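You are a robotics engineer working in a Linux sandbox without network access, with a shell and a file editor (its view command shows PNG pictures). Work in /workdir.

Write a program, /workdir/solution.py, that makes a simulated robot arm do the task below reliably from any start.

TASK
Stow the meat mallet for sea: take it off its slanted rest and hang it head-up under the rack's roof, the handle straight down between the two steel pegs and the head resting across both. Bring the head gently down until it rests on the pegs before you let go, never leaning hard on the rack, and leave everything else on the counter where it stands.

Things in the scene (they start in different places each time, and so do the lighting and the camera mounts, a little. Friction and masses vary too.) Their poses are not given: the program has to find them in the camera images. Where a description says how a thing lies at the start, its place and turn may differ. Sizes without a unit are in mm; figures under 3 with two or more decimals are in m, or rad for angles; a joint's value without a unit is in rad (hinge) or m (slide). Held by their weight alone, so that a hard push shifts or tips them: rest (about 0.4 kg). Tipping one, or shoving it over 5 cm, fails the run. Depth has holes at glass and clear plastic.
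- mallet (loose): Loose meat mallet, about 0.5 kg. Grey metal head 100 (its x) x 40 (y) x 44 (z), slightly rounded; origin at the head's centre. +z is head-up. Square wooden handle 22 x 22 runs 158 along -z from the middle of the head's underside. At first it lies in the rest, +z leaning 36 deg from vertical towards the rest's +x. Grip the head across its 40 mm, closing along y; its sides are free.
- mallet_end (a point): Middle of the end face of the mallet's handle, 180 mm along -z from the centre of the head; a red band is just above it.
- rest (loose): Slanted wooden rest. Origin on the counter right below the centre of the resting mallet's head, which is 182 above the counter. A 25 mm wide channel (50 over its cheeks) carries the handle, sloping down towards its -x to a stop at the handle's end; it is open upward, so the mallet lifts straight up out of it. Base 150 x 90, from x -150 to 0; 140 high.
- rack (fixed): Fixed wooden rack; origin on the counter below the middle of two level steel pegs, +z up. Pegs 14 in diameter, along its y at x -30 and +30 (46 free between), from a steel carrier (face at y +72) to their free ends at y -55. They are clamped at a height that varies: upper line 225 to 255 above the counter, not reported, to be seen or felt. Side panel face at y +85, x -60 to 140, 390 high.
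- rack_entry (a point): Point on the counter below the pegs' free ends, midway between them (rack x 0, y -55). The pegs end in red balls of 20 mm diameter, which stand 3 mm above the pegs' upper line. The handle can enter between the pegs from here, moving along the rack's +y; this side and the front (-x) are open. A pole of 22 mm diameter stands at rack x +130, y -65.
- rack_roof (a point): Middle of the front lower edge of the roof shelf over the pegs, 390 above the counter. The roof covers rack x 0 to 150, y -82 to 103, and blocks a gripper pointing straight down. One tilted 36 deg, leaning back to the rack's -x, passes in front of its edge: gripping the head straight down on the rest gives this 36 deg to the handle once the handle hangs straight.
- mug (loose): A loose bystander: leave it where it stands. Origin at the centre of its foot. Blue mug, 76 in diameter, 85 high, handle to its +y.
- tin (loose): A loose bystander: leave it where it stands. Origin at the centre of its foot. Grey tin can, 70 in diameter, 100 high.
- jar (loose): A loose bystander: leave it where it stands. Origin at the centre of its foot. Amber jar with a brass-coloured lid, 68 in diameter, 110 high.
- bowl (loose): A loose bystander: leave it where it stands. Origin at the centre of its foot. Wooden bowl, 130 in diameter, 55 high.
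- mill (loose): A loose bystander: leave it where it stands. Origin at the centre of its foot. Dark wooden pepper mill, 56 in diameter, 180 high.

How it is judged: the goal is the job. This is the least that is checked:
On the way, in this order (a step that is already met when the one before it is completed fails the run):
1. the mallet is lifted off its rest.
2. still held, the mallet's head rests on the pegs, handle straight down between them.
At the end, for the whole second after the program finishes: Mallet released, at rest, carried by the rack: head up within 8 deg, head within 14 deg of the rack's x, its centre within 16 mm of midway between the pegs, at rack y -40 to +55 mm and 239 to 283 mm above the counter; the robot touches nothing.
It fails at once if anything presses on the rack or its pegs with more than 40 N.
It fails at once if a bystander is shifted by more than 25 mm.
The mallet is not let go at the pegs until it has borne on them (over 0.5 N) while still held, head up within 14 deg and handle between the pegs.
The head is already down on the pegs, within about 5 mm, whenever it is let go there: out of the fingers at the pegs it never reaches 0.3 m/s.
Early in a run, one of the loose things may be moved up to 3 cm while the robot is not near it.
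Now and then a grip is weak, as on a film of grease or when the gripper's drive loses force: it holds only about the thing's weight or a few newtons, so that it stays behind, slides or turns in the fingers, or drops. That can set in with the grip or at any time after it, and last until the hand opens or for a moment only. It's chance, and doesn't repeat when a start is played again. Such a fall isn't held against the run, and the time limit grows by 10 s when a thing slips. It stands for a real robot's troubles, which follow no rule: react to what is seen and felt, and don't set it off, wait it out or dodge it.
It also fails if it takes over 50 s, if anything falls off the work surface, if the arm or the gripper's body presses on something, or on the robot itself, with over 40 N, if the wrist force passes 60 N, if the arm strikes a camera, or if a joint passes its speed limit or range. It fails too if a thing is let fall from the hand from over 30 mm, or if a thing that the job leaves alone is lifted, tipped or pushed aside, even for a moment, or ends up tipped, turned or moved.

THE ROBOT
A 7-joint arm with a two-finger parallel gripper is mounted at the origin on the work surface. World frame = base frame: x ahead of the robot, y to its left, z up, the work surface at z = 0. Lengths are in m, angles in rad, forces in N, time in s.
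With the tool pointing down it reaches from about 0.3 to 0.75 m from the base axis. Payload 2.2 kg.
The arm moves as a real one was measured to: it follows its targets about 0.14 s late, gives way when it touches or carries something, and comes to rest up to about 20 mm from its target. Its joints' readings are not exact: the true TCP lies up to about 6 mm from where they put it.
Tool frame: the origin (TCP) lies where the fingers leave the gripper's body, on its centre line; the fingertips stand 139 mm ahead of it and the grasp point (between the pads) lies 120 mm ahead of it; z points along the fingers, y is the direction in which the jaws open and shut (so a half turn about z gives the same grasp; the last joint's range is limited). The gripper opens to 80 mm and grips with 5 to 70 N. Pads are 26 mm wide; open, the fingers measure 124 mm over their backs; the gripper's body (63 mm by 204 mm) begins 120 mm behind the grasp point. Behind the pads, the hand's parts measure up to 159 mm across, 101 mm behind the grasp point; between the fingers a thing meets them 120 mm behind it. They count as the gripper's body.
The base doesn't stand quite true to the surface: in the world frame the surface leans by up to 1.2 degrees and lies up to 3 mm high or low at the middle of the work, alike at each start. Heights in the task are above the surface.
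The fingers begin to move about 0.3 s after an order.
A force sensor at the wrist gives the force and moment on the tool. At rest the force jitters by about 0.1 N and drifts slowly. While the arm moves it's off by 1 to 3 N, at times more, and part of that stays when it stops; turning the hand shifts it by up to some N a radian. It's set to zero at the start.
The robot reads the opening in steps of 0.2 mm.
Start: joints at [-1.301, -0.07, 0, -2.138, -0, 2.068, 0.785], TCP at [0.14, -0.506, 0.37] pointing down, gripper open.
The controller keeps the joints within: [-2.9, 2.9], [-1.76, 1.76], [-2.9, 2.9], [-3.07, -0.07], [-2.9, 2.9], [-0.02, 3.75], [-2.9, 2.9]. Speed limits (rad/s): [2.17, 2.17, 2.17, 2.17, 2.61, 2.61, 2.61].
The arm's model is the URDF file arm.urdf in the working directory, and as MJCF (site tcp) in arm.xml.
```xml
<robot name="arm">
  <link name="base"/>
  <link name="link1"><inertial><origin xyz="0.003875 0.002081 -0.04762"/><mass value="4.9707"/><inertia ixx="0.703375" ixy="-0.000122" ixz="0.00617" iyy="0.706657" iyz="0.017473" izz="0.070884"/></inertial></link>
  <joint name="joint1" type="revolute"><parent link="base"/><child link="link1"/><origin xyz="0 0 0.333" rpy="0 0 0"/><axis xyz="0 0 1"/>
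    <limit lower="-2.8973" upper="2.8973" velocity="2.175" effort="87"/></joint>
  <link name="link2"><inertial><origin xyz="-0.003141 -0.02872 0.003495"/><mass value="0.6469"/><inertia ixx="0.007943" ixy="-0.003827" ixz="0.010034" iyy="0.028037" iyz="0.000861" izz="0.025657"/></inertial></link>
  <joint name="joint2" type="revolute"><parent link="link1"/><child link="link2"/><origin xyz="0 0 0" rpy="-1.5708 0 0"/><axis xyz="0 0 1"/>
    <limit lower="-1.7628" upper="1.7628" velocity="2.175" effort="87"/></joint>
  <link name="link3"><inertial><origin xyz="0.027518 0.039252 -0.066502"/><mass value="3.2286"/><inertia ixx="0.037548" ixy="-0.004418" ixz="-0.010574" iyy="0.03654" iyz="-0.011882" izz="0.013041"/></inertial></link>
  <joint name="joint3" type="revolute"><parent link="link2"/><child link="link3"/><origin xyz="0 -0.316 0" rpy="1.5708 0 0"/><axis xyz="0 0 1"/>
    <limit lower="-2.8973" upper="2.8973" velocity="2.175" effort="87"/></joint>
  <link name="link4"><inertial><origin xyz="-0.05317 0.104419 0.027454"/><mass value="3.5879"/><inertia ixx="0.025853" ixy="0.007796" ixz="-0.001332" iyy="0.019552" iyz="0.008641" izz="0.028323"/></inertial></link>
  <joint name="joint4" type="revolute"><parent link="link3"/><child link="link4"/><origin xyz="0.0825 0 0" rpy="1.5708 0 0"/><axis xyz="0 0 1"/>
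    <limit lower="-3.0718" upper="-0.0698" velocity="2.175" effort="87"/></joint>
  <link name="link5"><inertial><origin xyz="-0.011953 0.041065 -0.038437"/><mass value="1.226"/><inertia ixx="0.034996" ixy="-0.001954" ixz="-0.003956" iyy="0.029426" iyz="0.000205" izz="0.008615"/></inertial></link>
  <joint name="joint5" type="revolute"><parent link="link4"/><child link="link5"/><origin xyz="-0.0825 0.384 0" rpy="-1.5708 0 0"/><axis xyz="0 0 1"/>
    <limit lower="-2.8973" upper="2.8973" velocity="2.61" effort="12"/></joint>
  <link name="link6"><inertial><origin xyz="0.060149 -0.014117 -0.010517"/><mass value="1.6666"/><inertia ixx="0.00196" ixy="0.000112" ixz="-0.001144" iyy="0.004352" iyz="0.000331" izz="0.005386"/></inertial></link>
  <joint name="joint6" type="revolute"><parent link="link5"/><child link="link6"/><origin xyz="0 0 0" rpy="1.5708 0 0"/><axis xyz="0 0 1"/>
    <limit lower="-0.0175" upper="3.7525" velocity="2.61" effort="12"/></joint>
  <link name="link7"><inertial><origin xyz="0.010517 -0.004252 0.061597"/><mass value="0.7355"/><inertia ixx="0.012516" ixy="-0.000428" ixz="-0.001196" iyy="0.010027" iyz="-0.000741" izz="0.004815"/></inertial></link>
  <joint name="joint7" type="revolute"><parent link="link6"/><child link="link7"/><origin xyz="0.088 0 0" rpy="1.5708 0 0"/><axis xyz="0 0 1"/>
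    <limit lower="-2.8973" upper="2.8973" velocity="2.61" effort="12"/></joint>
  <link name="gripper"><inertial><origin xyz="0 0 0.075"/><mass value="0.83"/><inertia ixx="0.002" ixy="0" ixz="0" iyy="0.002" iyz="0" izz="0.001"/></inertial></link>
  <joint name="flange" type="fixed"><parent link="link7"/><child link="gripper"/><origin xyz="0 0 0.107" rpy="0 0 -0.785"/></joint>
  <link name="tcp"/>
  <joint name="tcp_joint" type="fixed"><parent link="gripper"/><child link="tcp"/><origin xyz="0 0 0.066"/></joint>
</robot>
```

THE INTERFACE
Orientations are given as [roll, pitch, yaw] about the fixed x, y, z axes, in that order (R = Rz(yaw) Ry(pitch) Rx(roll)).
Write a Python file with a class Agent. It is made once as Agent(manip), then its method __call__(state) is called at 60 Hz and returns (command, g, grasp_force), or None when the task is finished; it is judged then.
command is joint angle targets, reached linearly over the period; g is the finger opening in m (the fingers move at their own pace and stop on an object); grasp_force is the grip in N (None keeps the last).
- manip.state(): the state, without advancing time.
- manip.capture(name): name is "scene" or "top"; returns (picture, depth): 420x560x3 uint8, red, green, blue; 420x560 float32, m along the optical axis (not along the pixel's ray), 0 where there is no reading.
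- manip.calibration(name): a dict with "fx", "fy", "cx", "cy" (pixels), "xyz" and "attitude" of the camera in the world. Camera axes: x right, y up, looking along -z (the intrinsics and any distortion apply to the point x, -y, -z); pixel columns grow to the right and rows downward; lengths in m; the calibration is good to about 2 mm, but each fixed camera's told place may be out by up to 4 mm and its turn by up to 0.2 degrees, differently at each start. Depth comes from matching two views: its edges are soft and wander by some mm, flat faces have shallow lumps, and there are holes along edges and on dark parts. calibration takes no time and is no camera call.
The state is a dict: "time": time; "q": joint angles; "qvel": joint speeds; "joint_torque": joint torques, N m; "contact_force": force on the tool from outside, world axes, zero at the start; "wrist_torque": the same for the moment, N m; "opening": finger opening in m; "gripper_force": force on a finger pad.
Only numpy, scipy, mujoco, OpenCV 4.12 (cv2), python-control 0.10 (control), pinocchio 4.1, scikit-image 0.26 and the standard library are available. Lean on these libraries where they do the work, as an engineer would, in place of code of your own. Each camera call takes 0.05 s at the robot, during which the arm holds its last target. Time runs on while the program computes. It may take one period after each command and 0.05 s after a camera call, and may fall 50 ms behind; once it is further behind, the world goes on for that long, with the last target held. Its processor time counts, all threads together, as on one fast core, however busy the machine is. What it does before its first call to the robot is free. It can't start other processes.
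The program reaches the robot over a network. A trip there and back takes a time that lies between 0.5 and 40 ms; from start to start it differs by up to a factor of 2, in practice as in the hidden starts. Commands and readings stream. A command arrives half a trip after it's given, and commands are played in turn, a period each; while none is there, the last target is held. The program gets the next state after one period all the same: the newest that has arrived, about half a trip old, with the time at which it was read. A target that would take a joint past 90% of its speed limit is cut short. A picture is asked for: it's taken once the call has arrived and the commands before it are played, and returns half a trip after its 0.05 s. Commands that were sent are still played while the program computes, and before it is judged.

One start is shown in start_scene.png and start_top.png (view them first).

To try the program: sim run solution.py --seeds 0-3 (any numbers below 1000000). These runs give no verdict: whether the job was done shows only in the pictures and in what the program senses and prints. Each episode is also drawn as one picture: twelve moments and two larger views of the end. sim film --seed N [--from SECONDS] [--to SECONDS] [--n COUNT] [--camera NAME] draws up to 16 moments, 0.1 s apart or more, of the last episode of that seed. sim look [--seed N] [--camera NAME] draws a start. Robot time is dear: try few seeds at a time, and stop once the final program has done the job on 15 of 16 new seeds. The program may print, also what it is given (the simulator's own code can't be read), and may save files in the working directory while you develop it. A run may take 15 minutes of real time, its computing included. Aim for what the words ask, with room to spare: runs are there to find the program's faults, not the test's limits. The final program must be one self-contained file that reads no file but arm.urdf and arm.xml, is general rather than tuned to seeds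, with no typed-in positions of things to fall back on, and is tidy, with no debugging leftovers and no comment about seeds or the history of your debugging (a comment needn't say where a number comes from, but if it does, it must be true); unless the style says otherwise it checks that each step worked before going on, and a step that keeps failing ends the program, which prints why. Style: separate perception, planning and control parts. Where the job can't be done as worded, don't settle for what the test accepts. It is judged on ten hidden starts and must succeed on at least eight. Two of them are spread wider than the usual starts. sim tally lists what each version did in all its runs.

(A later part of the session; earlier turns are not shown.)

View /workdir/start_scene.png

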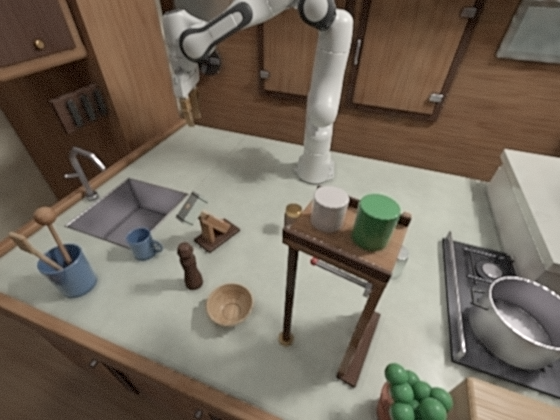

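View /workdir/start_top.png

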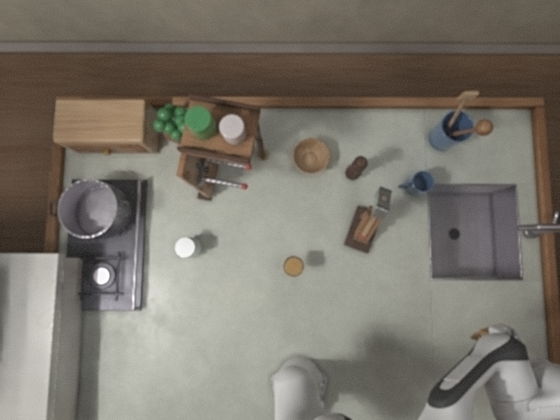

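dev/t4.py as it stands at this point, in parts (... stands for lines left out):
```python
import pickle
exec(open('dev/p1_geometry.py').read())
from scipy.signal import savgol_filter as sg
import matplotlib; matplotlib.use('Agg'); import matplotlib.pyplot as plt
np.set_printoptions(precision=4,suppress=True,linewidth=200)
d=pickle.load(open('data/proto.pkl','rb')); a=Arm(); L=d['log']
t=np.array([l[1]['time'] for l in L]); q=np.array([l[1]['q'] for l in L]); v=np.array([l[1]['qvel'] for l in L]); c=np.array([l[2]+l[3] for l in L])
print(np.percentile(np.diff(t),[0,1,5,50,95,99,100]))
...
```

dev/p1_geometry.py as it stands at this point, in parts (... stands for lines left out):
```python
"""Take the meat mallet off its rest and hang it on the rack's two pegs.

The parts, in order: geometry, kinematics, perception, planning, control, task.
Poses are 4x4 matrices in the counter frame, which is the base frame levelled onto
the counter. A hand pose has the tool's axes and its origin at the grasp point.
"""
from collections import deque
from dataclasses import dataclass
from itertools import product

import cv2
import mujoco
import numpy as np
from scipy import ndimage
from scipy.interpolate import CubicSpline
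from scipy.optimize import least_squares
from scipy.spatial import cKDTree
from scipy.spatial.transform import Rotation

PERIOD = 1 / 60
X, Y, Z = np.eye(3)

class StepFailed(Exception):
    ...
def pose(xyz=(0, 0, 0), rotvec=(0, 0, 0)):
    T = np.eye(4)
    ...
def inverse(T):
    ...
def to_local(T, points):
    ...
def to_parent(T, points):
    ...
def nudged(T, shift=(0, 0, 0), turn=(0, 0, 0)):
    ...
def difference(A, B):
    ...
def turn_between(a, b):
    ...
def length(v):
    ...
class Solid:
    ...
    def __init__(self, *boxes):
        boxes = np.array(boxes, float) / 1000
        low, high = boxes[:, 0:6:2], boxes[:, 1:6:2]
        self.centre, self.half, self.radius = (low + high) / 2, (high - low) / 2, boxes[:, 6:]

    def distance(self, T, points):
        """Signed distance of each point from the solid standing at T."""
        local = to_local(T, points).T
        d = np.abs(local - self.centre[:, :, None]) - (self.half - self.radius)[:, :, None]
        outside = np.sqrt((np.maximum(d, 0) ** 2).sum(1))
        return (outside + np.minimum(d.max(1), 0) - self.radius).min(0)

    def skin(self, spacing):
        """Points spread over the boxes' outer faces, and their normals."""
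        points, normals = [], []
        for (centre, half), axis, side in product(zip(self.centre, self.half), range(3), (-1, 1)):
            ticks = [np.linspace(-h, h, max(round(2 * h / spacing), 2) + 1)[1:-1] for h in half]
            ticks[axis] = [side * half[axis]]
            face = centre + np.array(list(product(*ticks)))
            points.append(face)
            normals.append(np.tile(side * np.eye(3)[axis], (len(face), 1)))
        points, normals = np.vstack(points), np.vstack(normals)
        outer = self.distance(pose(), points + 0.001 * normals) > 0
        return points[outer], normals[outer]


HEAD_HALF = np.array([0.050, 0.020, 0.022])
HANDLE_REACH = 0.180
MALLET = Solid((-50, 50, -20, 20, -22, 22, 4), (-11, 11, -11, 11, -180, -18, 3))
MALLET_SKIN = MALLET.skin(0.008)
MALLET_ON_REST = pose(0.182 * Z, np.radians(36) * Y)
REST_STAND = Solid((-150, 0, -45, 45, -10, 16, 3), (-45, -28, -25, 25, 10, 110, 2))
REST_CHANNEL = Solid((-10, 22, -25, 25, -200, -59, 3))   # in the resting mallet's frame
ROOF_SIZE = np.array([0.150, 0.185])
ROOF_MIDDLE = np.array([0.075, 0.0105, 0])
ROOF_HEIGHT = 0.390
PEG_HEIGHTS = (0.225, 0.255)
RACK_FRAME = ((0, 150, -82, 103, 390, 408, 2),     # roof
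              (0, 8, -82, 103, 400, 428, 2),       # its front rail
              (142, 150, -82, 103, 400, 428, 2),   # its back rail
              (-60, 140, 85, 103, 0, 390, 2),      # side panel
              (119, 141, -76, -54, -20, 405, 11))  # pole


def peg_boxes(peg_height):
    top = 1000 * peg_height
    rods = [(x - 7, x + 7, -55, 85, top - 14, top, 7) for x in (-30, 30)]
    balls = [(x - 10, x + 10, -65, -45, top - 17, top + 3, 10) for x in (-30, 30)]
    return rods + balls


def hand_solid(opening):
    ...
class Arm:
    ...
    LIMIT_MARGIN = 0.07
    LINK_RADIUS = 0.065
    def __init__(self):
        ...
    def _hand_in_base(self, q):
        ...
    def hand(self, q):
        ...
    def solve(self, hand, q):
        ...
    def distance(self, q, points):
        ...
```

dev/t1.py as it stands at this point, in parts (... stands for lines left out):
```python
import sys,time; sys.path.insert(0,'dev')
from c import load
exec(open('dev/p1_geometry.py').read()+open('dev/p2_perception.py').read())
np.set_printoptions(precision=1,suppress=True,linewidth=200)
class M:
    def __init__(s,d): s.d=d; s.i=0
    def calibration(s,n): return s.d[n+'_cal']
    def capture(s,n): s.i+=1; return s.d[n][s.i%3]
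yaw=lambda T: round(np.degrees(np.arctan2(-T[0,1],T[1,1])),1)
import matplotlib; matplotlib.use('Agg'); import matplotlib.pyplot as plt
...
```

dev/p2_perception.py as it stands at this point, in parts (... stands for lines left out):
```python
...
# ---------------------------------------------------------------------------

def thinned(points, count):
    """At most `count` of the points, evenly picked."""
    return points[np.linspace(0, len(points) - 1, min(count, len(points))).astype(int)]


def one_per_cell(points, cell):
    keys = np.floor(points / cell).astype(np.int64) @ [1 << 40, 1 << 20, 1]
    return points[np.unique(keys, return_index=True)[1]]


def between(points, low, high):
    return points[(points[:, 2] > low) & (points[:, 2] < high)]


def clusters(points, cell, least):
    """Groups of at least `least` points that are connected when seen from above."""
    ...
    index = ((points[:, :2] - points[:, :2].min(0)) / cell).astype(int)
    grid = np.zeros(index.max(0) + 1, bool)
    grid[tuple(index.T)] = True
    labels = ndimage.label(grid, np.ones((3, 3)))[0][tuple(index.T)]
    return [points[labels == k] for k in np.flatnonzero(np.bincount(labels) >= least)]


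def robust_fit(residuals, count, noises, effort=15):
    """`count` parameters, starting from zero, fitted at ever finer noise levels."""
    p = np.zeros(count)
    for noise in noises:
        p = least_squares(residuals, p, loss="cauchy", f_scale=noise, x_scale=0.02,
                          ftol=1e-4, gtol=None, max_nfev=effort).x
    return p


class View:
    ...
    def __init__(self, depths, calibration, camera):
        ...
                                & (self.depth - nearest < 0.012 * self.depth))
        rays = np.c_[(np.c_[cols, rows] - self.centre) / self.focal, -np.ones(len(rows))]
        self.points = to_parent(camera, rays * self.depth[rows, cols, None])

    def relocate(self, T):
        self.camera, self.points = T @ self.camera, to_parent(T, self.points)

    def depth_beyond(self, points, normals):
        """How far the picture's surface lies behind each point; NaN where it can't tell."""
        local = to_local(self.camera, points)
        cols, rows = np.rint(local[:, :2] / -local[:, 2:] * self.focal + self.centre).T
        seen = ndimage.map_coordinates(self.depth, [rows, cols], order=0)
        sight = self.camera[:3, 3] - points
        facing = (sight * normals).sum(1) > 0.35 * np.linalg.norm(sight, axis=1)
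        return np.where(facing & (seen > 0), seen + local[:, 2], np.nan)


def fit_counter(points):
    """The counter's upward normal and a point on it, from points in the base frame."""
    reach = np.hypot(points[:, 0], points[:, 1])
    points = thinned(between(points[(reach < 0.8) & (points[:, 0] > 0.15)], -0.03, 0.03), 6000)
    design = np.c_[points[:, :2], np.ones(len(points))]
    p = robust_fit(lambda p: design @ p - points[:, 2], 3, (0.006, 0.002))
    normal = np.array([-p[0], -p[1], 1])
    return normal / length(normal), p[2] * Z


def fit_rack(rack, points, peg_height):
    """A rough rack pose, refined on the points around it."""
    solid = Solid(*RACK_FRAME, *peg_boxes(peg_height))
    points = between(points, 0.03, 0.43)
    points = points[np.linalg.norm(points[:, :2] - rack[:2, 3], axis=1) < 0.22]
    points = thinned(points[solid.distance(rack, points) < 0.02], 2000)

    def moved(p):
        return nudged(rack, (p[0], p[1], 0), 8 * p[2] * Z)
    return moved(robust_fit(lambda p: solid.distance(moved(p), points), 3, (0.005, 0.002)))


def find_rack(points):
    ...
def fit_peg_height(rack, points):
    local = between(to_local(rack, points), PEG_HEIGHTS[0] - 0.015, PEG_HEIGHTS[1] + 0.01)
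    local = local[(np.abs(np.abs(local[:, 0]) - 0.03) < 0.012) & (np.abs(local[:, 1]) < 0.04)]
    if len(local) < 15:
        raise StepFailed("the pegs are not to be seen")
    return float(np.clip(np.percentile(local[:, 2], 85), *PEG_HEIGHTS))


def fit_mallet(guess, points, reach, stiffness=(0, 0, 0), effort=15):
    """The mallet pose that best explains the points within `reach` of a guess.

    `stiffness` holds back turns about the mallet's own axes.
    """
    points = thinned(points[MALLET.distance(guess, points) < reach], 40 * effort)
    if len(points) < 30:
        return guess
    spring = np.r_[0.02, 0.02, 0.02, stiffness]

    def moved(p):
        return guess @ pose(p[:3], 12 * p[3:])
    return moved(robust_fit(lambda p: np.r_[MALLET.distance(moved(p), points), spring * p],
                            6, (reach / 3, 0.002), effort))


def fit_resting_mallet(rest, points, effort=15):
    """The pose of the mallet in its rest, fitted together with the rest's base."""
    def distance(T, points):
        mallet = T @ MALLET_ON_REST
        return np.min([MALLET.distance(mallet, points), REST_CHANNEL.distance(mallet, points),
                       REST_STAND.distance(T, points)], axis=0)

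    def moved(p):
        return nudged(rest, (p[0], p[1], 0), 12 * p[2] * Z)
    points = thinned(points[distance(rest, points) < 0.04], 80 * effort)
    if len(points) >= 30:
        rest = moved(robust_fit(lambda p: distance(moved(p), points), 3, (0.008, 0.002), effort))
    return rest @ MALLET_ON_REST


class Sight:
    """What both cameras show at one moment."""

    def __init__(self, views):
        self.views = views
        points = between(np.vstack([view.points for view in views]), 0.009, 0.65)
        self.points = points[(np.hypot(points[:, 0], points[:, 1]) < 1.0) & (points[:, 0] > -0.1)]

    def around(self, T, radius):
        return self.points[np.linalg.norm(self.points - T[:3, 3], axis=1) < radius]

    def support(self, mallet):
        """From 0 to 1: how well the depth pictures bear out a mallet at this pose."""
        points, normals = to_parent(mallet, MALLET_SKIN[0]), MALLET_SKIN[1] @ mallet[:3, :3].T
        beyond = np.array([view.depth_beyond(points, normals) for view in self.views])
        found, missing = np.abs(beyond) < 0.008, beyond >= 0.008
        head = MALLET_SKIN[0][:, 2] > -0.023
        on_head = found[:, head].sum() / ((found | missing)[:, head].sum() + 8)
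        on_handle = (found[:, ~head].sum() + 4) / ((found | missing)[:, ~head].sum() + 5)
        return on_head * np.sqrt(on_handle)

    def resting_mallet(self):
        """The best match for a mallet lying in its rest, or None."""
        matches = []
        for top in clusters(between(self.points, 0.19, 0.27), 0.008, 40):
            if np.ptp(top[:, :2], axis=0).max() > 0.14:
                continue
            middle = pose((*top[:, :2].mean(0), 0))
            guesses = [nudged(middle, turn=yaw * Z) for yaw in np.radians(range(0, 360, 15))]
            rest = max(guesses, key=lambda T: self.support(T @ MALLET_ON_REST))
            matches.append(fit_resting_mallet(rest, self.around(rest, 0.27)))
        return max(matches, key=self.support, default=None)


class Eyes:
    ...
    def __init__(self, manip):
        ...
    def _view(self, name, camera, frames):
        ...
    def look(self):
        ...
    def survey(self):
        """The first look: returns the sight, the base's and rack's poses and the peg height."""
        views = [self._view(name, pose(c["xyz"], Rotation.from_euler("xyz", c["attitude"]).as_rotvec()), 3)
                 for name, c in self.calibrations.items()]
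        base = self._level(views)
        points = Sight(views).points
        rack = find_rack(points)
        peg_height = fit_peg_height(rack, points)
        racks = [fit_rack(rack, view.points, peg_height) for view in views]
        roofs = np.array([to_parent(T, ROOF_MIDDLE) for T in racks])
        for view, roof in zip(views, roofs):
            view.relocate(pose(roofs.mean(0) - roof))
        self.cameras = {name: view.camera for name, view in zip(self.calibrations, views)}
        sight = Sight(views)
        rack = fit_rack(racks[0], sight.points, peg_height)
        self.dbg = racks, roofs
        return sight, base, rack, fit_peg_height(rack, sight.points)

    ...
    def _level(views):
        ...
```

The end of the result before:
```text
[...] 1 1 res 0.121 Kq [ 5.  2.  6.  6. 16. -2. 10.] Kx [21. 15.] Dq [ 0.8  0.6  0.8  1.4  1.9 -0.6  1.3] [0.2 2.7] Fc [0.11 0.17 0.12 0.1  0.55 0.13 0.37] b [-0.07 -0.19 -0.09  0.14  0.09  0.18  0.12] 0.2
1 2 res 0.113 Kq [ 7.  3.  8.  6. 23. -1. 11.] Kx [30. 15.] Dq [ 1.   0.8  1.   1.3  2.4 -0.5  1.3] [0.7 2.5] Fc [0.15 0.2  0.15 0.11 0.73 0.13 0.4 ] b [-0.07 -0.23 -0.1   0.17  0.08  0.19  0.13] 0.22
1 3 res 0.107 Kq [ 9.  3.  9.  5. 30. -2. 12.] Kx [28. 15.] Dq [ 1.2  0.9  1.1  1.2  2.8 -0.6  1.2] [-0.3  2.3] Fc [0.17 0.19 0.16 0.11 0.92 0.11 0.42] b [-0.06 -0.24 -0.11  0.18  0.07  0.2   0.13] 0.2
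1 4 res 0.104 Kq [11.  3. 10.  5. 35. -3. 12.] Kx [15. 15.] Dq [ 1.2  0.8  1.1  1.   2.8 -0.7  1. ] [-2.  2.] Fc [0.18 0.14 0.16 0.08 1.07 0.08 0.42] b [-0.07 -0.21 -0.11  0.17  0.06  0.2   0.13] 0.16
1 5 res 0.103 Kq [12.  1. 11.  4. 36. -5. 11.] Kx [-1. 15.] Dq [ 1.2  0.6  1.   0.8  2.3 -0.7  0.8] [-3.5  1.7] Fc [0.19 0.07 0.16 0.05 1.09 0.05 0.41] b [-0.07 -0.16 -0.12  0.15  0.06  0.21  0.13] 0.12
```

```bash
cd /workdir; rm proto.py; python - <<'E'
s=open('dev/p1_geometry.py').read()
s=s[:s.index('def peg_boxes')]+'''def rack_solid(peg_height):
    top = 1000 * peg_height
    rods = [(x - 7, x + 7, -55, 85, top - 14, top, 7) for x in (-30, 30)]
    balls = [(x - 10, x + 10, -65, -45, top - 17, top + 3, 10) for x in (-30, 30)]
    carrier = (-45, 45, 72, 85, top - 25, top + 10, 2)
    return Solid(*RACK_FRAME, *rods, *balls, carrier)


class Rack:
    def __init__(self, T, peg_height):
        self.pose = T
        self.solid = rack_solid(peg_height)
        self.seat_height = peg_height + HEAD_HALF_HEIGHT

    def at(self, y, z):
        """The pose of a mallet that hangs straight, midway between the pegs."""
        return self.pose @ pose((0, y, z))

    def surrounds(self, mallet):
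        """Whether the mallet's handle points down between the pegs."""
        x, y, z = to_local(self.pose, mallet[:3, 3])
        return abs(x) < 0.03 and -0.065 < y < 0.07 and z > self.seat_height - 0.02 and lean(mallet) < 0.6


def lean(mallet):
    return np.arccos(np.clip(mallet[2, 2], -1, 1))


OPEN = 0.080
FINGER_STEPS = ((9, 19, 8), (-1, 12, 12), (-11, 2, 16), (-22, -8, 20), (-34, -19, 24),
                (-47, -31, 29), (-61, -44, 34), (-107, -58, 39))   # z0, z1, thickness
HAND_BODY = ((-10, 10, -62, 62, -125, -104, 2),
             (-32, 32, -102, 102, -195, -120, 8),
             (-45, 45, -102, 85, -230, -185, 20))


def finger_boxes(opening):
    """The two wedge-shaped fingers in the hand frame, each as a stack of boxes."""
    gap = 500 * opening
    return [(-13, 13, *sorted((side * gap, side * (gap + thickness))), z0, z1, 1)
            for z0, z1, thickness in FINGER_STEPS for side in (-1, 1)]


@cache
def hand_solid(opening):
    return Solid(*finger_boxes(opening), *HAND_BODY)


# ---------------------------------------------------------------------------
# Kinematics
# ---------------------------------------------------------------------------

class Arm:
    """The arm's model: hand pose from joints, joints from hand pose, and outline."""

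    LIMIT_MARGIN = 0.08
    LINK_RADIUS = 0.06
    GRASP_POINT = 0.120
    POSE_WEIGHTS = np.array([1, 1, 1, 0.2, 0.2, 0.2])
    DAMPING = 0.01

    def __init__(self):
        self.model = mujoco.MjModel.from_xml_path("arm.xml")
        self.data = mujoco.MjData(self.model)
        self.tcp = self.data.site("tcp")
        self.gripper = self.model.body("gripper").id
        self.low = self.model.jnt_range[:, 0] + self.LIMIT_MARGIN
        self.high = self.model.jnt_range[:, 1] - self.LIMIT_MARGIN
        self.base = pose()

    def hand(self, q):
        self.data.qpos[:] = q
        mujoco.mj_kinematics(self.model, self.data)
        T = np.eye(4)
        T[:3, :3] = self.tcp.xmat.reshape(3, 3)
        T[:3, 3] = self.tcp.xpos + self.GRASP_POINT * T[:3, 2]
        return self.base @ T

    def jacobian(self, q, point=np.zeros(3)):
        """The 6x7 Jacobian at a point given in the hand frame."""
        point = to_local(self.base, to_parent(self.hand(q), point))
        J = np.zeros((2, 3, 7))
        mujoco.mj_comPos(self.model, self.data)
        mujoco.mj_jac(self.model, self.data, J[0], J[1], point, self.gripper)
        return np.vstack(self.base[:3, :3] @ J)

    def _error(self, q, hand):
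        return self.POSE_WEIGHTS * np.concatenate(difference(hand, self.hand(q)))

    def correct(self, q, hand):
        """Joints that nearly reach a hand pose, brought onto it; or None."""
        for _ in range(3):
            J = self.POSE_WEIGHTS[:, None] * self.jacobian(q) * ((q > self.low) & (q < self.high))
            step = J.T @ np.linalg.solve(J @ J.T + self.DAMPING ** 2 * np.eye(6), self._error(q, hand))
            q = np.clip(q - step, self.low, self.high)
        return q if length(self._error(q, hand)) < 0.003 else None

    def solve(self, start, hand):
        """Joints that reach a hand pose, near `start` and away from their limits; or None."""
        def cramp(q):
            return q - np.clip(q, self.low + 0.3, self.high - 0.3)

        def residuals(q):
            return np.r_[self._error(q, hand), 0.006 * (q - start), 0.02 * cramp(q)]

        def slopes(q):
            return np.vstack([self.POSE_WEIGHTS[:, None] * self.jacobian(q),
                              0.006 * np.eye(7), 0.02 * np.diag(cramp(q) != 0)])
        fit = least_squares(residuals, np.clip(start, self.low, self.high), slopes,
                            (self.low, self.high), ftol=1e-3, max_nfev=30)
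        return self.correct(fit.x, hand)

    def links(self, q):
        """The links as capsules, from the base outwards: an array of pairs of end points."""
        flange = to_local(self.base, to_parent(self.hand(q), -0.25 * Z))
        chain = np.vstack([self.data.xpos[[0, 1, 3, 4, 5, 7]], flange])
        forearm = self.data.xpos[5] + [(0, 0, -0.26), (0, 0.07, 0)] @ self.data.xmat[5].reshape(3, 3).T
        return to_parent(self.base, np.array([*zip(chain, chain[1:]), forearm]))

    def distance(self, links, points):
        """Distance of each point from the nearest of the links."""
        span = (links[:, 1] - links[:, 0])[:, :, None]
        offset = points.T - links[:, 0, :, None]
        along = (offset * span).sum(1, keepdims=True) / (span ** 2).sum(1, keepdims=True)
        squares = ((offset - np.clip(along, 0, 1) * span) ** 2).sum(1)
        return np.sqrt(squares.min(0)) - self.LINK_RADIUS


'''
s=s.replace("HEAD_HALF = np.array([0.050, 0.020, 0.022])","HEAD_HALF_HEIGHT = 0.022")
s=s.replace("from dataclasses import dataclass\n","from dataclasses import dataclass, replace\nfrom functools import cache\n")
s=s.replace("from scipy.interpolate import CubicSpline\n","from scipy.interpolate import make_interp_spline\n")
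s=s.replace('''(high - low) / 2, boxes[:, 6:]
''','''(high - low) / 2, boxes[:, 6:]
        self.corners = np.vstack([self.centre + self.half * signs for signs in product((-1, 1), repeat=3)])
''')
open('dev/p1_geometry.py','w').write(s)

s=open('dev/p2_perception.py').read()
s=s.replace("Solid(*RACK_FRAME, *peg_boxes(peg_height))","rack_solid(peg_height)")
a=s.index('def one_per_cell'); b=s.index('def between')
s=s[:a]+'''def one_per_cell(points, cell, least=1):
    """One point for each cube of side `cell` that holds at least `least` of them."""
    keys = np.floor(points / cell).astype(np.int64) @ [1 << 40, 1 << 20, 1]
    _, first, counts = np.unique(keys, return_index=True, return_counts=True)
    return points[first[counts >= least]]


def around(points, centre, radius):
    return points[((points - centre) ** 2).sum(1) < radius ** 2]


def without(points, solid, T, margin):
    """The points that are further than `margin` from a solid standing at T."""
    local = to_local(T, points)
    close = np.all((local > solid.corners.min(0) - margin) & (local < solid.corners.max(0) + margin), axis=1)
    close[close] = solid.distance(T, points[close]) < margin
    return points[~close]


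'''+s[b:]
a=s.index('    def depth_beyond'); b=s.index('def fit_counter')
s=s[:a]+'''    def depth_beyond(self, points, spread=1):
        """How far behind each point the nearest surface within `spread` pixels lies, or NaN."""
        local = to_local(self.camera, points)
        cols, rows = np.rint(local[:, :2] / -local[:, 2:] * self.focal + self.centre).T
        depth = self.depth if spread == 1 else cv2.erode(self.depth, np.ones((spread, spread)))
        seen = ndimage.map_coordinates(depth, [rows, cols], order=0)
        return np.where(seen > 0, seen + local[:, 2], np.nan)

    def faces(self, points, normals):
        sight = self.camera[:3, 3] - points
        return (sight * normals).sum(1) > 0.35 * np.linalg.norm(sight, axis=1)


'''+s[b:]
a=s.index('def fit_mallet'); b=s.index('def fit_resting_mallet')
s=s[:a]+'''def fit_fingers(hand, opening, points):
    """The shift that lays the fingers of a hand pose onto the points near them."""
    fingers = Solid(*finger_boxes(opening))
    points = around(points, hand[:3, 3], 0.15)
    points = thinned(points[fingers.distance(hand, points) < 0.015], 400)
    if len(points) < 150:
        return np.zeros(3)
    return robust_fit(lambda p: np.r_[fingers.distance(hand, points - p), p], 3, (0.005, 0.002))


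def fit_mallet(guess, points):
    """The mallet pose that best explains the points near a guess."""
    for reach, noise in ((0.025, 0.006), (0.008, 0.002)):
        near = thinned(points[MALLET.distance(guess, points) < reach], 500)
        if len(near) < 30:
            break

        def moved(p):
            return guess @ pose(p[:3], 12 * p[3:])
        guess = moved(robust_fit(lambda p: np.r_[MALLET.distance(moved(p), near), 0.5 * p], 6, [noise]))
    return guess


def likeliest_mallets(guesses, points, count):
    """The `count` guesses whose surface passes closest to the points."""
    points = thinned(points, 250)
    return sorted(guesses, key=lambda T: np.minimum(np.abs(MALLET.distance(T, points)), 0.02).sum())[:count]


'''+s[b:]
s=s.replace("def fit_resting_mallet(rest, points, effort=15)","def fit_resting_mallet(rest, points)").replace("80 * effort","1200").replace("(0.008, 0.002), effort)","(0.008, 0.002))").replace("noises, effort=15)","noises)").replace("max_nfev=effort","max_nfev=15")
s=s.replace('''    def around(self, T, radius):
        return self.points[np.linalg.norm(self.points - T[:3, 3], axis=1) < radius]

''','').replace("self.around(rest, 0.27)","around(self.points, rest[:3, 3], 0.27)")
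s=s.replace("[view.depth_beyond(points, normals) for view in self.views])","[np.where(view.faces(points, normals), view.depth_beyond(points), np.nan)\n                           for view in self.views])")
s=s.replace("MALLET_SKIN[0][:, 2] > -0.023","MALLET_SKIN[0][:, 2] > -HEAD_HALF_HEIGHT - 0.001")
s=s.replace('''    def resting_mallet(self):
        """The best match for a mallet lying in its rest, or None."""''','''    def resting_mallets(self):
        """Poses at which the mallet may be lying in its rest."""''').replace("        return max(matches, key=self.support, default=None)","        return matches")
s=s.replace("        self.dbg = racks, roofs\n","").replace("return sight, base, rack, fit_peg_height(rack, sight.points)","return sight, base, Rack(rack, fit_peg_height(rack, sight.points))").replace("the sight, the base's and rack's poses and the peg height","the sight, the base's pose and the rack")
s+='''class Scene:
    """What is known of the counter: the rack, the mallet, and points on all other things."""

    CREDIBLE, CERTAIN = 0.45, 0.7   # levels of Sight.support

    def __init__(self, eyes, arm, state):
        self.eyes, self.arm = eyes, arm
        sight, self.base, self.rack = eyes.survey()
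        arm.base = self.base
        self.clutter = np.empty((0, 3))
        self.mallet = self._best(sight, [sight.resting_mallets])
        self._map_clutter(sight, state)

    def look(self, state, held_at=None):
        """Look again. `held_at` is where the mallet should be, if it is in the hand."""
        sight = self.eyes.look()
        expected = self.mallet if held_at is None else held_at
        points = without(sight.points, self.rack.solid, self.rack.pose, 0.005)
        self._register_hand(state, without(points, MALLET, expected, 0.012))
        hand = self.arm.hand(state["q"])
        points = without(points, hand_solid(state["opening"]), hand, 0.004)
        nearby = around(points, expected[:3, 3], 0.23)

        def unmoved():
            return [fit_mallet(expected, nearby)]
        if held_at is not None:
            searches = [unmoved, lambda: self._slipped_mallets(expected, hand, nearby, state)]
        elif self.rack.surrounds(expected):
            searches = [lambda: self._hanging_mallets(points), lambda: self._fallen_mallets(points, state)]
        else:
            searches = [sight.resting_mallets, unmoved, lambda: self._fallen_mallets(points, state),
                        lambda: self._hanging_mallets(points)]
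        self.mallet = self._best(sight, searches)
        self._map_clutter(sight, state)

    def _best(self, sight, searches):
        """Run the searches in turn until one finds the mallet for certain."""
        best, best_support = None, self.CREDIBLE
        for search in searches:
            for mallet in search():
                support = sight.support(mallet)
                if support > best_support:
                    best, best_support = mallet, support
            if best_support > self.CERTAIN:
                break
        if best is None:
            raise StepFailed("the mallet is not to be seen")
        return best

    def _register_hand(self, state, points):
        """Shift the arm's model so that its fingers are where the cameras see them."""
        shift = fit_fingers(self.arm.hand(state["q"]), state["opening"], points)
        shifted = nudged(self.arm.base, shift)
        if length(difference(self.base, shifted)[0]) < 0.016:
            self.arm.base = shifted

    def _off_robot_and_rack(self, points, state):
        points = points[self.arm.distance(self.arm.links(state["q"]), points) > 0.07]
        points = without(points, hand_solid(state["opening"]), self.arm.hand(state["q"]), 0.025)
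        return without(points, self.rack.solid, self.rack.pose, 0.015)

    def _map_clutter(self, sight, state):
        """Add what is seen now; keep what was seen before unless a camera sees through it."""
        gone = np.any([view.depth_beyond(self.clutter, 3) > 0.01 for view in sight.views], axis=0)
        fresh = self._off_robot_and_rack(one_per_cell(sight.points, 0.01, least=4), state)
        clutter = one_per_cell(np.vstack([fresh, self.clutter[~gone]]), 0.01)
        self.clutter = without(clutter, MALLET, self.mallet, 0.015)

    def _new_points(self, points, state):
        points = self._off_robot_and_rack(one_per_cell(between(points, 0.014, 0.6), 0.005), state)
        return points[np.isinf(cKDTree(self.clutter).query(points, distance_upper_bound=0.014)[0])]

    def _slipped_mallets(self, expected, hand, points, state):
        """Fits for a mallet that has swung or slid between the fingers."""
        guesses = [nudged(hand, -slide * Z) @ pose(rotvec=swing * Y) @ inverse(hand) @ expected
                   for swing in np.radians(range(-180, 180, 8)) for slide in (0, 0.015, 0.03)]
        return [fit_mallet(T, points) for T in likeliest_mallets(guesses, self._new_points(points, state), 3)]

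    def _hanging_mallets(self, points):
        """Fits for a mallet somewhere along the pegs."""
        guesses = [self.rack.at(y, self.rack.seat_height) for y in np.arange(-0.05, 0.06, 0.01)]
        points = around(points, self.rack.at(0, self.rack.seat_height)[:3, 3], 0.19)
        return [fit_mallet(T, points) for T in likeliest_mallets(guesses, points, 1)]

    def _fallen_mallets(self, points, state):
        """Fits for a mallet in any attitude, where something has newly appeared."""
        fits = []
        turns = Rotation.random(500, random_state=0).as_rotvec()
        for lump in sorted(clusters(self._new_points(points, state), 0.012, 60), key=len)[-3:]:
            crowd = cKDTree(lump).query_ball_point(lump, 0.045, return_length=True)
            head = around(lump, lump[crowd.argmax()], 0.055).mean(0) - 0.013 * Z
            guesses = likeliest_mallets([pose(head, turn) for turn in turns], lump, 5)
            fits += [fit_mallet(T, around(points, head, 0.23)) for T in guesses]
        return fits


'''
open('dev/p2_perception.py','w').write(s)
E
cat > dev/p3_planning.py <<'E'
# ---------------------------------------------------------------------------
# Planning
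# ---------------------------------------------------------------------------

HALF_TURN = pose(rotvec=np.pi * Z)
STAND_OFF = pose(-0.09 * Z)


@dataclass(frozen=True)
class Grip:
    pose: np.ndarray   # of the hand, in the mallet's frame
    width: float

    @property
    def release(self):
        """The opening at which the fingers stand well clear of the mallet."""
        return self.width + 0.028


@dataclass(frozen=True)
class Hanging:
    """The joints in front of the pegs' ends, and the mallet's poses from there on."""
    joints: np.ndarray
    outside: np.ndarray
    inside: np.ndarray
    seated: np.ndarray


def leaning_back(tilt):
    """The turn of a hand that points down and leans back to -x by `tilt` degrees."""
    return pose(rotvec=-np.radians(tilt) * Y) @ pose(rotvec=np.pi * X)


# Leaning further back than the roof calls for also takes the gripper's wide body
# in front of the side panel. The handle is gripped only on a mallet that has
# fallen so that the head's sides can't be reached.
HEAD_GRIPS = [Grip(leaning_back(tilt) @ pose(-0.003 * Z), 0.040) for tilt in (48, 43, 36, 30, 56)]
HANDLE_GRIPS = [Grip(pose(-reach * Z, side * Z) @ leaning_back(tilt) @ pose(-0.008 * Z), 0.022)
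                for reach, tilt in ((0.085, 75), (0.105, 62), (0.115, 75)) for side in (np.pi / 2, 0)]


def roomiest(options, ample):
    """Of (clearance, plan) pairs, the first with ample clearance, or else the clearest."""
    best = (0, None)
    for option in options:
        if option[0] > best[0]:
            best = option
        if best[0] >= ample:
            break
    return best


class Planner:
    """Finds joint paths, as arrays of joint vectors, that keep clear of the scene."""

    CLOSE_CLEARANCE = 0.010
    FREE_CLEARANCE = 0.025
    CARRY_HEIGHT = 0.37

    def __init__(self, arm, scene):
        self.arm, self.scene, self.rack = arm, scene, scene.rack
        self.rack_points = to_parent(self.rack.pose, self.rack.solid.skin(0.01, edges=True)[0])

    def line(self, q, hand):
        """The path that takes the hand straight to a pose, or None."""
        end = self.arm.solve(q, hand)
        if end is None:
            return None
        start = self.arm.hand(q)
        shift, turn = difference(start, self.arm.hand(end))
        count = int(max(length(shift) / 0.02, length(end - q) / 0.15)) + 3
        path = [q] + [self.arm.correct(q + s * (end - q), nudged(start, s * shift, s * turn))
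                      for s in np.linspace(0, 1, count)[1:]]
        if any(step is None for step in path) or np.abs(np.diff(path, axis=0)).max() > 0.3:
            return None
        return np.array(path)

    def lines(self, q, *hands):
        """Straight paths through the poses in turn, or None."""
        paths = []
        for hand in hands:
            paths.append(self.line(q, hand))
            if paths[-1] is None:
                return None
            q = paths[-1][-1]
        return paths

    def clearance(self, path, opening, grip=None, floor=0.0):
        """The least distance of robot and load from anything else along a path."""
        obstacles = np.vstack([self.rack_points, self.scene.clutter])
        least = 0.05
        for q in path:
            hand, links = self.arm.hand(q), self.arm.links(q)
            gaps = [self.arm.distance(links[3:], around(obstacles, links[4, 0], 0.3)),
                    links[3:, :, 2] - self.arm.LINK_RADIUS]
            parts = [(hand_solid(opening), hand)]
            if grip:
                parts.append((MALLET, hand @ inverse(grip.pose)))
            for solid, T in parts:
                corners = to_parent(T, solid.corners)
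                gaps += [solid.distance(T, obstacles[solid.encloses(T, obstacles, least)]),
                         self.arm.distance(links[:2], corners) - 0.02, corners[:, 2] - floor]
            least = min(gap.min(initial=least) for gap in gaps)
            if least <= 0:
                break
        return least

    def posture(self, hand):
        """Joints for a hand pose with the elbow up, or None."""
        bearing = np.arctan2(hand[1, 3], hand[0, 3])
        for elbow in (0, 0.8, -0.8):
            q = np.array([bearing - elbow, -0.2, elbow, -2.2, 0, 2.1, 0])
            start = self.arm.hand(q)
            aimed = nudged(start, turn=turn_between(start[:3, 2], hand[:3, 2]))
            q[6] = difference(aimed, hand)[1] @ hand[:3, 2]
            q = self.arm.solve(q, hand)
            if q is not None:
                return q
        return None

    def travel(self, start, goal, opening, grip=None):
        """Paths from one set of joints to another: direct, or else by way of free space."""
        def exits(q):
            hand = self.arm.hand(q)
            back = hand if grip else hand @ STAND_OFF
            up = max(self.CARRY_HEIGHT + 0.03 - back[2, 3], 0.03) * Z
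            front, side = -0.12 * self.rack.pose[:3, 0], -0.12 * self.rack.pose[:3, 1]
            yield self.clearance([q], opening, grip), [q[None]]
            for shift in (up, up + side, up + front, up + side + front + 0.1 * Z):
                paths = self.lines(q, back, nudged(back, shift))
                if paths:
                    yield self.clearance(np.vstack(paths), opening, grip), paths

        def routes(pairs):
            for (out_room, outs), (in_room, ins) in pairs:
                a, b = outs[-1][-1], ins[-1][-1]
                sweep = np.linspace(a, b, int(length(b - a) / 0.06) + 2)
                if min(out_room, in_room) > 0:
                    yield (min(out_room, in_room, self.clearance(sweep, opening, grip)),
                           outs + [sweep] + [path[::-1] for path in reversed(ins)])

        def pairs():
            yield ends
            yield from sorted(product(exits(start), exits(goal)), key=lambda p: len(np.vstack(p[0][1] + p[1][1])))[1:]
        ends = next(exits(start)), next(exits(goal))
        route = roomiest(routes(pairs()), min(self.FREE_CLEARANCE, ends[0][0] - 0.001, ends[1][0] - 0.001))[1]
        if route is None:
            raise StepFailed("there is no clear way for the arm")
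        return route

    def _hangings(self, grip):
        """(clearance, Hanging) for ways to bring the handle in between the pegs."""
        seat = self.rack.seat_height

        def seatings():
            for y in (-0.016, -0.025):
                hand = self.rack.at(y, seat) @ grip.pose
                q = self.posture(hand)
                away = None if q is None else self.line(q, hand @ STAND_OFF)
                if away is not None:
                    yield self.clearance(away, grip.release), (y, q)
        seat_room, seating = roomiest(seatings(), self.CLOSE_CLEARANCE)
        if seating is None:
            return
        y, q = seating
        for entry, rise in product((-0.15, -0.11), (0.02, 0.04, 0.06, 0.08)):
            outside, inside = self.rack.at(entry, seat + rise), self.rack.at(y, seat + rise)
            paths = self.lines(q, inside @ grip.pose, outside @ grip.pose)
            if paths:
                handle_end = np.linspace(outside[:3, 3], inside[:3, 3], 15) - HANDLE_REACH * Z
                wide_berth = cKDTree(self.scene.clutter).query(handle_end)[0].min() / 2.5
                yield (min(seat_room, wide_berth, self.clearance(paths[1], grip.width, grip) + 0.003),
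                       Hanging(paths[1][-1], outside, inside, self.rack.at(y, seat)))

    def hanging(self, grip):
        """How to hang the mallet as it is held, or None."""
        room, hanging = roomiest(self._hangings(grip), self.CLOSE_CLEARANCE)
        return hanging if room > 0.004 else None

    def lift(self, q, grip):
        """Paths that lift the mallet: straight up, or else out from under the rack first."""
        hand = self.arm.hand(q)
        if self.rack.surrounds(hand @ inverse(grip.pose)):
            return self.lines(q, nudged(hand, 0.012 * Z))

        def lifts():
            for x, y in ((0, 0), (0, -0.1), (-0.1, 0), (-0.1, -0.1), (0, -0.2), (-0.2, 0)):
                aside = self.rack.pose[:3, :3] @ (x, y, 0)
                paths = self.lines(q, nudged(hand, 0.08 * Z), nudged(hand, aside + 0.08 * Z),
                                   nudged(hand, aside + max(self.CARRY_HEIGHT - hand[2, 3], 0.1) * Z))
                if paths:
                    room = self.clearance(np.vstack(paths[1:]), grip.width, grip)
                    yield room, paths if x or y else [np.vstack(paths)]
        return roomiest(lifts(), self.CLOSE_CLEARANCE)[1]

    def pick(self, mallet):
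        """A grip that suits both the mallet as it lies and the rack, and the joints to start from."""
        def picks(grips):
            for grip, roll, twin in product(grips, (pose(), HALF_TURN), (mallet, mallet @ HALF_TURN)):
                grip = replace(grip, pose=grip.pose @ roll)
                hand = twin @ grip.pose
                q = self.posture(hand) if hand[2, 2] < -0.5 else None
                approach = None if q is None else self.line(q, hand @ STAND_OFF)
                if approach is None:
                    continue
                room = self.clearance(approach, grip.release, floor=-0.008)
                if room > 0 and self.lift(q, grip):
                    hang_room = roomiest(self._hangings(grip), self.CLOSE_CLEARANCE)[0]
                    yield min(room, hang_room) - 0.004, (grip, approach[-1])
        for grips in (HEAD_GRIPS, HANDLE_GRIPS):
            choice = roomiest(picks(grips), 0.004)[1]
            if choice:
                return choice
        raise StepFailed("the mallet lies where no grip can reach it")

    def swivel(self, grip):
        """Joints that hold the mallet aslant, its handle's end just above a free spot."""
        def spots():
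            for reach, bearing in product((0.5, 0.42, 0.58), (0, -0.25, 0.25, -0.5, -0.75)):
                mallet = pose(rotvec=bearing * Z) @ pose((reach, 0, 0.18), np.radians(36) * Y)
                q = self.posture(mallet @ grip.pose)
                if q is not None:
                    yield self.clearance([q], grip.width, grip, floor=-0.03), q
        q = roomiest(spots(), 0.045)[1]
        if q is None:
            raise StepFailed("the mallet has turned in the fingers and there is no room to right it")
        return q


E
cat > dev/p4_control.py <<'E'
# ---------------------------------------------------------------------------
# Control
# ---------------------------------------------------------------------------

class Controller:
    """Follows joint paths on the soft, sticky arm. Its generators yield robot commands."""

    LAG = 9   # periods by which the arm follows its targets
    GAIN, INTEGRAL_GAIN, MAX_CORRECTION = 1.2, 5.0, 0.06
    JOINT_SPEED, TURN_SPEED = 1.2, 1.3
    # A rough model of the arm's springs and dry friction, for feed-forward.
    JOINT_SPRINGS = np.diag([40, 30, 50, 25, 35, 25, 10])
    FLANGE_SPRINGS = np.diag([400, 400, 400, 15, 15, 15])
    FLANGE = -0.186 * Z
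    FRICTION = np.array([0.6, 1.2, 0.6, 0.8, 0.8, 0.3, 0.3])

    def __init__(self, arm, state):
        self.arm = arm
        self.reference = np.array(state["q"])
        self.references = deque([self.reference], self.LAG + 1)
        self.forces = deque(maxlen=4)
        self.command = self.reference
        self.integral = np.zeros(7)
        self.direction = np.zeros(7)
        self.opening, self.squeeze = OPEN, 60.0
        self.sense(state)

    def sense(self, state):
        self.state = state
        self.forces.append(state["contact_force"])

    @property
    def force(self):
        return np.mean(self.forces, axis=0)

    @property
    def hand(self):
        return self.arm.hand(self.state["q"])

    def _track(self, q):
        """One period of tracking: friction feed-forward and PI feedback on the joints."""
        self.direction += 0.4 * (np.tanh((q - self.reference) / PERIOD / 0.01) - self.direction)
        self.reference = q
        self.references.append(q)
        J = self.arm.jacobian(q, self.FLANGE)
        lead = np.linalg.solve(self.JOINT_SPRINGS + J.T @ self.FLANGE_SPRINGS @ J, self.FRICTION * self.direction)
        error = self.references[0] - self.state["q"]
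        limit = self.MAX_CORRECTION
        self.integral = np.clip(self.integral + self.INTEGRAL_GAIN * PERIOD * error, -limit, limit)
        correction = np.clip(self.GAIN * error + self.integral, -limit, limit)
        self.command = np.clip(q + lead + correction, self.arm.low - 0.05, self.arm.high + 0.05)
        return self.command, self.opening, self.squeeze

    def hold(self, seconds, until=lambda: False):
        """Keep the last command, so that the arm stays soft. Returns whether `until` was met."""
        for _ in range(round(seconds / PERIOD)):
            yield self.command, self.opening, self.squeeze
            if until():
                return True
        return False

    def settle(self, tolerance=0.0012):
        """Let the feedback close what is left of the error."""
        goal = self.arm.hand(self.reference)
        for _ in range(30):
            shift, turn = difference(self.hand, goal)
            if length(shift) < tolerance and length(turn) < 6 * tolerance and length(self.state["qvel"]) < 0.03:
                return
            yield self._track(self.reference)

    def _timed(self, path, speed):
        """The path sampled once a period, with a smooth start and stop."""
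        hands = [self.arm.hand(q) for q in path]
        moves = np.linalg.norm([difference(a, b) for a, b in zip(hands, hands[1:])], axis=2)
        joint_moves = np.abs(np.diff(path, axis=0)).max(1)
        durations = np.max([moves[:, 0] / speed, moves[:, 1] / self.TURN_SPEED, joint_moves / self.JOINT_SPEED], axis=0)
        times = np.r_[0, np.cumsum(durations + 1e-6)]
        samples = make_interp_spline(times, path, k=1)(np.linspace(0, times[-1], int(times[-1] / PERIOD) + 2))
        window = np.hanning(int(np.clip(120 * speed, 12, 37)))
        padded = np.pad(samples, ((len(window) - 1, len(window) + self.LAG), (0, 0)), mode="edge")
        return np.apply_along_axis(np.convolve, 0, padded, window / window.sum(), "valid")

    def follow(self, path, speed, until):
        """Follow a path at a hand speed. Stops, and returns True, as soon as `until` is met."""
        if np.ptp(path, axis=0).max() < 0.002:
            return False
        for q in self._timed(path, speed):
            if until():
                self._halt()
                return True
            yield self._track(q)
        return False

    def _halt(self):
        """Make the place where the arm is now its reference."""
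        self.reference = np.clip(self.state["q"], self.arm.low, self.arm.high)
        self.references.extend([self.reference] * (self.LAG + 1))
        self.integral = np.clip(self.command - self.reference, -self.MAX_CORRECTION, self.MAX_CORRECTION)
        self.command = self.reference + self.integral
        self.direction[:] = 0

    def open(self, opening):
        self.opening = opening
        yield from self.hold(2.0, lambda: self.state["opening"] > opening - 0.003)

    def close(self):
        """Close the fingers until they press on something or meet."""
        self.opening = 0.0
        yield from self.hold(1.8, lambda: self.state["gripper_force"] > 0.8 * self.squeeze)
        yield from self.hold(0.15)


E
cat > dev/p5_task.py <<'E'
# ---------------------------------------------------------------------------
# Task
# ---------------------------------------------------------------------------

class Agent:
    """Pick, hang, let go; after a failed step, look again and go on from what is found."""

    ATTEMPTS = 6
    FAST, CARRY, CAREFUL, CREEP = 0.45, 0.3, 0.12, 0.012   # hand speeds
    BUMP, TOUCH, BEARING = 16.0, 9.0, 3.5                  # changes of the wrist force
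    FIRM, LOOSE = 60.0, 20.0                               # grip forces

    def __init__(self, manip):
        self.arm = Arm()
        self.eyes = Eyes(manip)
        self.control = Controller(self.arm, manip.state())
        self.lookout = self.control.reference
        self.scene = self.planner = self.grip = None
        self.steps = self._run()

    def __call__(self, state):
        self.control.sense(state)
        return next(self.steps, None)

    def _say(self, message):
        print(f"{self.control.state['time']:5.1f} s: {message}")

    def _run(self):
        for _ in range(self.ATTEMPTS):
            try:
                if self.scene is None:
                    self.scene = Scene(self.eyes, self.arm, self.control.state)
                    self.planner = Planner(self.arm, self.scene)
                elif not self._holding():
                    yield from self._find_again()
                if not self._holding():
                    yield from self._pick()
                yield from self._hang()
                yield from self._let_go()
            except StepFailed as failure:
                self._say(failure)
                reason = str(failure)
                yield from self.control.hold(0.2)
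            else:
                self._say("the mallet hangs on the pegs")
                return
        self._say(f"giving up after {self.ATTEMPTS} attempts: {reason}")

    # Moving and looking

    def _holding(self):
        return self.grip is not None and self.control.state["opening"] > self.grip.width - 0.010

    def _follow(self, paths, speed, limit, until=lambda: False):
        """Follow paths, minding the grip and the wrist force. Returns whether `until` was met."""
        if paths is None:
            raise StepFailed("the arm can't make the move")
        control = self.control

        def lost():
            return self.grip is not None and not self._holding()

        def blocked():
            return length(control.force - free_force) > limit
        for path in paths:
            free_force = control.force
            if not (yield from control.follow(path, speed, lambda: lost() or blocked() or until())):
                continue
            if lost():
                self.scene.mallet = control.hand @ inverse(self.grip.pose)
                raise StepFailed("the mallet has slipped out of the fingers")
            if until():
                return True
            reached = np.linalg.norm(path - control.reference, axis=1).argmin()
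            back = np.vstack([control.reference, path[:max(reached, 1)][::-1][:5]])
            yield from control.follow(back, self.CAREFUL, lambda: False)
            raise StepFailed("the hand has met something and backed off")
        return False

    def _straight(self, hand, speed, limit, until=lambda: False):
        return (yield from self._follow(self.planner.lines(self.control.reference, hand), speed, limit, until))

    def _travel(self, goal):
        opening = self.grip.width if self.grip else self.control.opening
        paths = self.planner.travel(self.control.reference, goal, opening, self.grip)
        yield from self._follow(paths, self.CARRY if self.grip else self.FAST, self.BUMP)

    def _look(self):
        """Update the scene and, with the mallet in hand, how it sits in the fingers."""
        control = self.control
        yield from control.hold(0.4, lambda: length(control.state["qvel"]) < 0.03)
        if self.grip is None:
            self.scene.look(control.state)
        else:
            self.scene.look(control.state, control.hand @ inverse(self.grip.pose))
            self.grip = replace(self.grip, pose=inverse(self.scene.mallet) @ control.hand)
        yield from control.hold(4 * PERIOD)

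    # Steps

    def _find_again(self):
        """Open the hand and find the mallet, if need be with the arm out of the way."""
        if self.grip:
            opening, self.grip = self.grip.release, None
            yield from self.control.open(opening)
        try:
            yield from self._look()
        except StepFailed:
            yield from self._travel(self.lookout)
            yield from self._look()

    def _reach_for_mallet(self):
        """Stand off from the mallet, which may move meanwhile. Returns the grip and its hand pose."""
        for _ in range(3):
            grip, joints = self.planner.pick(self.scene.mallet)
            self.control.opening = grip.release
            yield from self._travel(joints)
            yield from self._look()
            for twin in (pose(), HALF_TURN):
                hand = self.scene.mallet @ twin @ grip.pose
                shift, turn = difference(self.control.hand, hand @ STAND_OFF)
                if length(shift) < 0.025 and length(turn) < 0.15:
                    return grip, hand
        raise StepFailed("the mallet does not keep still")

    def _pick(self):
        control = self.control
        grip, hand = yield from self._reach_for_mallet()
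        yield from self._straight(hand @ pose(-0.075 * Z), self.CAREFUL, self.TOUCH)
        yield from self._straight(hand, self.CAREFUL, self.TOUCH)
        yield from control.settle()
        lift = self.planner.lift(control.reference, grip)
        control.squeeze = self.FIRM
        yield from control.close()
        width, pressure = control.state["opening"], control.state["gripper_force"]
        if lift is None or abs(width - grip.width) > 0.006 or pressure < self.FIRM / 2:
            yield from control.open(grip.release)
            yield from self._straight(hand @ STAND_OFF, self.CAREFUL, self.BUMP)
            raise StepFailed(f"the mallet can't be lifted with this grip ({1000 * width:.0f} mm, {pressure:.0f} N)")
        self.grip = grip
        yield from self._follow(lift, self.CARRY, self.BUMP)

    def _hang(self):
        """Bring the handle in between the pegs and the head down onto them."""
        for _ in range(5):
            yield from self._look()
            plan = self.planner.hanging(self.grip)
            between_pegs = self.scene.rack.surrounds(self.scene.mallet)
            if plan is None:
                if between_pegs:
                    out = -0.13 * self.scene.rack.pose[:3, 1]
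                    yield from self._straight(nudged(self.control.hand, out), self.CAREFUL, self.TOUCH)
                yield from self._swivel()
                continue
            shift, turn = difference(self.scene.mallet, plan.outside)
            if not between_pegs:
                if length(shift) > 0.045 or length(turn) > 0.15:
                    yield from self._travel(plan.joints)
                    continue
                yield from self._straight(plan.outside @ self.grip.pose, self.CAREFUL, self.TOUCH)
                yield from self.control.settle()
            yield from self._seat(plan)
            return
        raise StepFailed("the mallet keeps shifting in the fingers")

    def _lower_until_borne(self, hand, carried, speed):
        """Lower towards a pose until the wrist is relieved of the `carried` force."""
        return (yield from self._straight(hand, speed, self.TOUCH,
                                          lambda: self.control.force[2] > carried + self.BEARING))

    def _seat(self, plan):
        control, grip = self.control, self.grip
        carried = control.force[2]
        yield from self._straight(plan.inside @ grip.pose, self.CAREFUL, self.TOUCH)
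        seat = plan.seated @ grip.pose
        borne = ((yield from self._lower_until_borne(nudged(seat, 0.008 * Z), carried, 3 * self.CREEP))
                 or (yield from self._lower_until_borne(nudged(seat, -0.010 * Z), carried, self.CREEP)))
        yield from control.hold(0.2)
        borne = borne and control.force[2] > carried + self.BEARING / 2
        felt_gap = control.hand[2, 3] - seat[2, 3]
        yield from self._look()
        seen_gap = self.scene.mallet[2, 3] - self.scene.rack.seat_height
        if not (borne and min(felt_gap, seen_gap) < 0.004 and lean(self.scene.mallet) < np.radians(6)):
            yield from self._straight(nudged(control.hand, 0.015 * Z), self.CAREFUL, self.BUMP)
            raise StepFailed("the head has not come down on both pegs")
        if not self._holding():
            raise StepFailed("the mallet has slipped out of the fingers")

    def _swivel(self):
        """Right a mallet that has turned: prop its handle on the counter and lean the hand back."""
        control = self.control
        pointing = self.grip.pose[:3, 2]
        lacking = np.radians(48) - np.arctan2(pointing[0], -pointing[2])
        if self.grip.width != HEAD_GRIPS[0].width or lacking < 0.1:
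            raise StepFailed("there is no clear way onto the pegs with the mallet held like this")
        yield from self._travel(self.planner.swivel(self.grip))
        yield from control.settle()
        if not (yield from self._lower_until_borne(nudged(control.hand, -0.04 * Z), control.force[2] - 1, 2 * self.CREEP)):
            raise StepFailed("the handle has not met the counter")
        control.squeeze = self.LOOSE
        yield from control.hold(0.5)
        mallet = control.hand @ inverse(self.grip.pose)
        self.grip = replace(self.grip, pose=nudged(self.grip.pose, turn=-lacking * Y))
        try:
            yield from self._straight(mallet @ self.grip.pose, self.CARRY, self.BUMP)
        finally:
            control.squeeze = self.FIRM
        yield from control.hold(0.5)
        yield from self._follow(self.planner.lift(control.reference, self.grip), self.CARRY, self.BUMP)

    def _let_go(self):
        control, rack = self.control, self.scene.rack
        opening, self.grip = self.grip.release, None
        yield from control.open(opening)
        yield from self._straight(control.hand @ STAND_OFF, self.CAREFUL, self.BUMP)
        yield from self._look()
        mallet = inverse(rack.pose) @ self.scene.mallet
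        x, y, z = mallet[:3, 3]
        if not (abs(x) < 0.014 and -0.037 < y < 0.052 and abs(z - rack.seat_height) < 0.008
                and lean(mallet) < np.radians(7) and abs(mallet[1, 0]) < np.sin(np.radians(12))):
            raise StepFailed("the mallet does not hang straight")
E
python - <<'E'
s=open('/workdir/dev/p1_geometry.py').read()
s=s.replace('''    def skin(self, spacing):
        """Points spread over the boxes' outer faces, and their normals."""
''','''    def encloses(self, T, points, margin):
        """Which points lie in the solid's bounding box, widened by `margin`."""
        low, high = self.corners.min(0), self.corners.max(0)
        return (np.abs(to_local(T, points) - (low + high) / 2) < (high - low) / 2 + margin).all(1)

    def skin(self, spacing, edges=False):
        """Points spread over the boxes' outer faces, and their normals."""
        inner = slice(None) if edges else slice(1, -1)
''').replace("2) + 1)[1:-1]","2) + 1)[inner]")
open('/workdir/dev/p1_geometry.py','w').write(s)
s=open('/workdir/dev/p2_perception.py').read()
s=s.replace('''    local = to_local(T, points)
    close = np.all((local > solid.corners.min(0) - margin) & (local < solid.corners.max(0) + margin), axis=1)
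''','''    close = solid.encloses(T, points, margin)
''')
open('/workdir/dev/p2_perception.py','w').write(s)
E
cat dev/p[1-5]_*.py > solution.py
sed -i '/^for w in/,$d' dev/t4.py; cat >> dev/t4.py <<'E'
for kx in (400,750):
 for dl in (2,3,4):
  e=np.roll(c,dl,0)-q; Rs=[]
  for i in range(len(t)):
    J=Js[i][0]; Rs.append((np.diag([40,30,50,25,35,25,10])+J.T@np.diag([kx]*3+[15]*3)@J)@e[i]-(np.diag([4,6,5,5,3,2,1])+J.T@np.diag([37]*3+[2]*3)@J)@v[i]-Ma[i]-tau[i])
  Rs=np.array(Rs); o=[]
  for j in range(7):
    m=(abs(v[:,j])>.015)&(t>1)&~((t>24.9)&(t<27.5))&~((t>9.5)&(t<11.3)); A=np.c_[np.sign(v[:,j]),v[:,j],np.ones(len(t))][m]; p=np.linalg.lstsq(A,Rs[m,j])[0]; o.append([*p,(Rs[m,j]-A@p).std()])
  print(kx,dl); print(np.array(o).T.round(2))
E
python dev/t4.py
```

```text
[0.0166 0.0166 0.0166 0.0167 0.0167 0.0167 0.775 ]
Traceback (most recent call last):
  File "/workdir/dev/t4.py", line 11, in <module>
    H=a._hand_in_base(q[i]); mujoco.mj_forward(a.model,a.data); J=np.zeros((3,7)); mujoco.mj_jac(a.model,a.data,J,None,H[:3,3].copy(),a.gripper)
      ^^^^^^^^^^^^^^^
AttributeError: 'Arm' object has no attribute '_hand_in_base'
```

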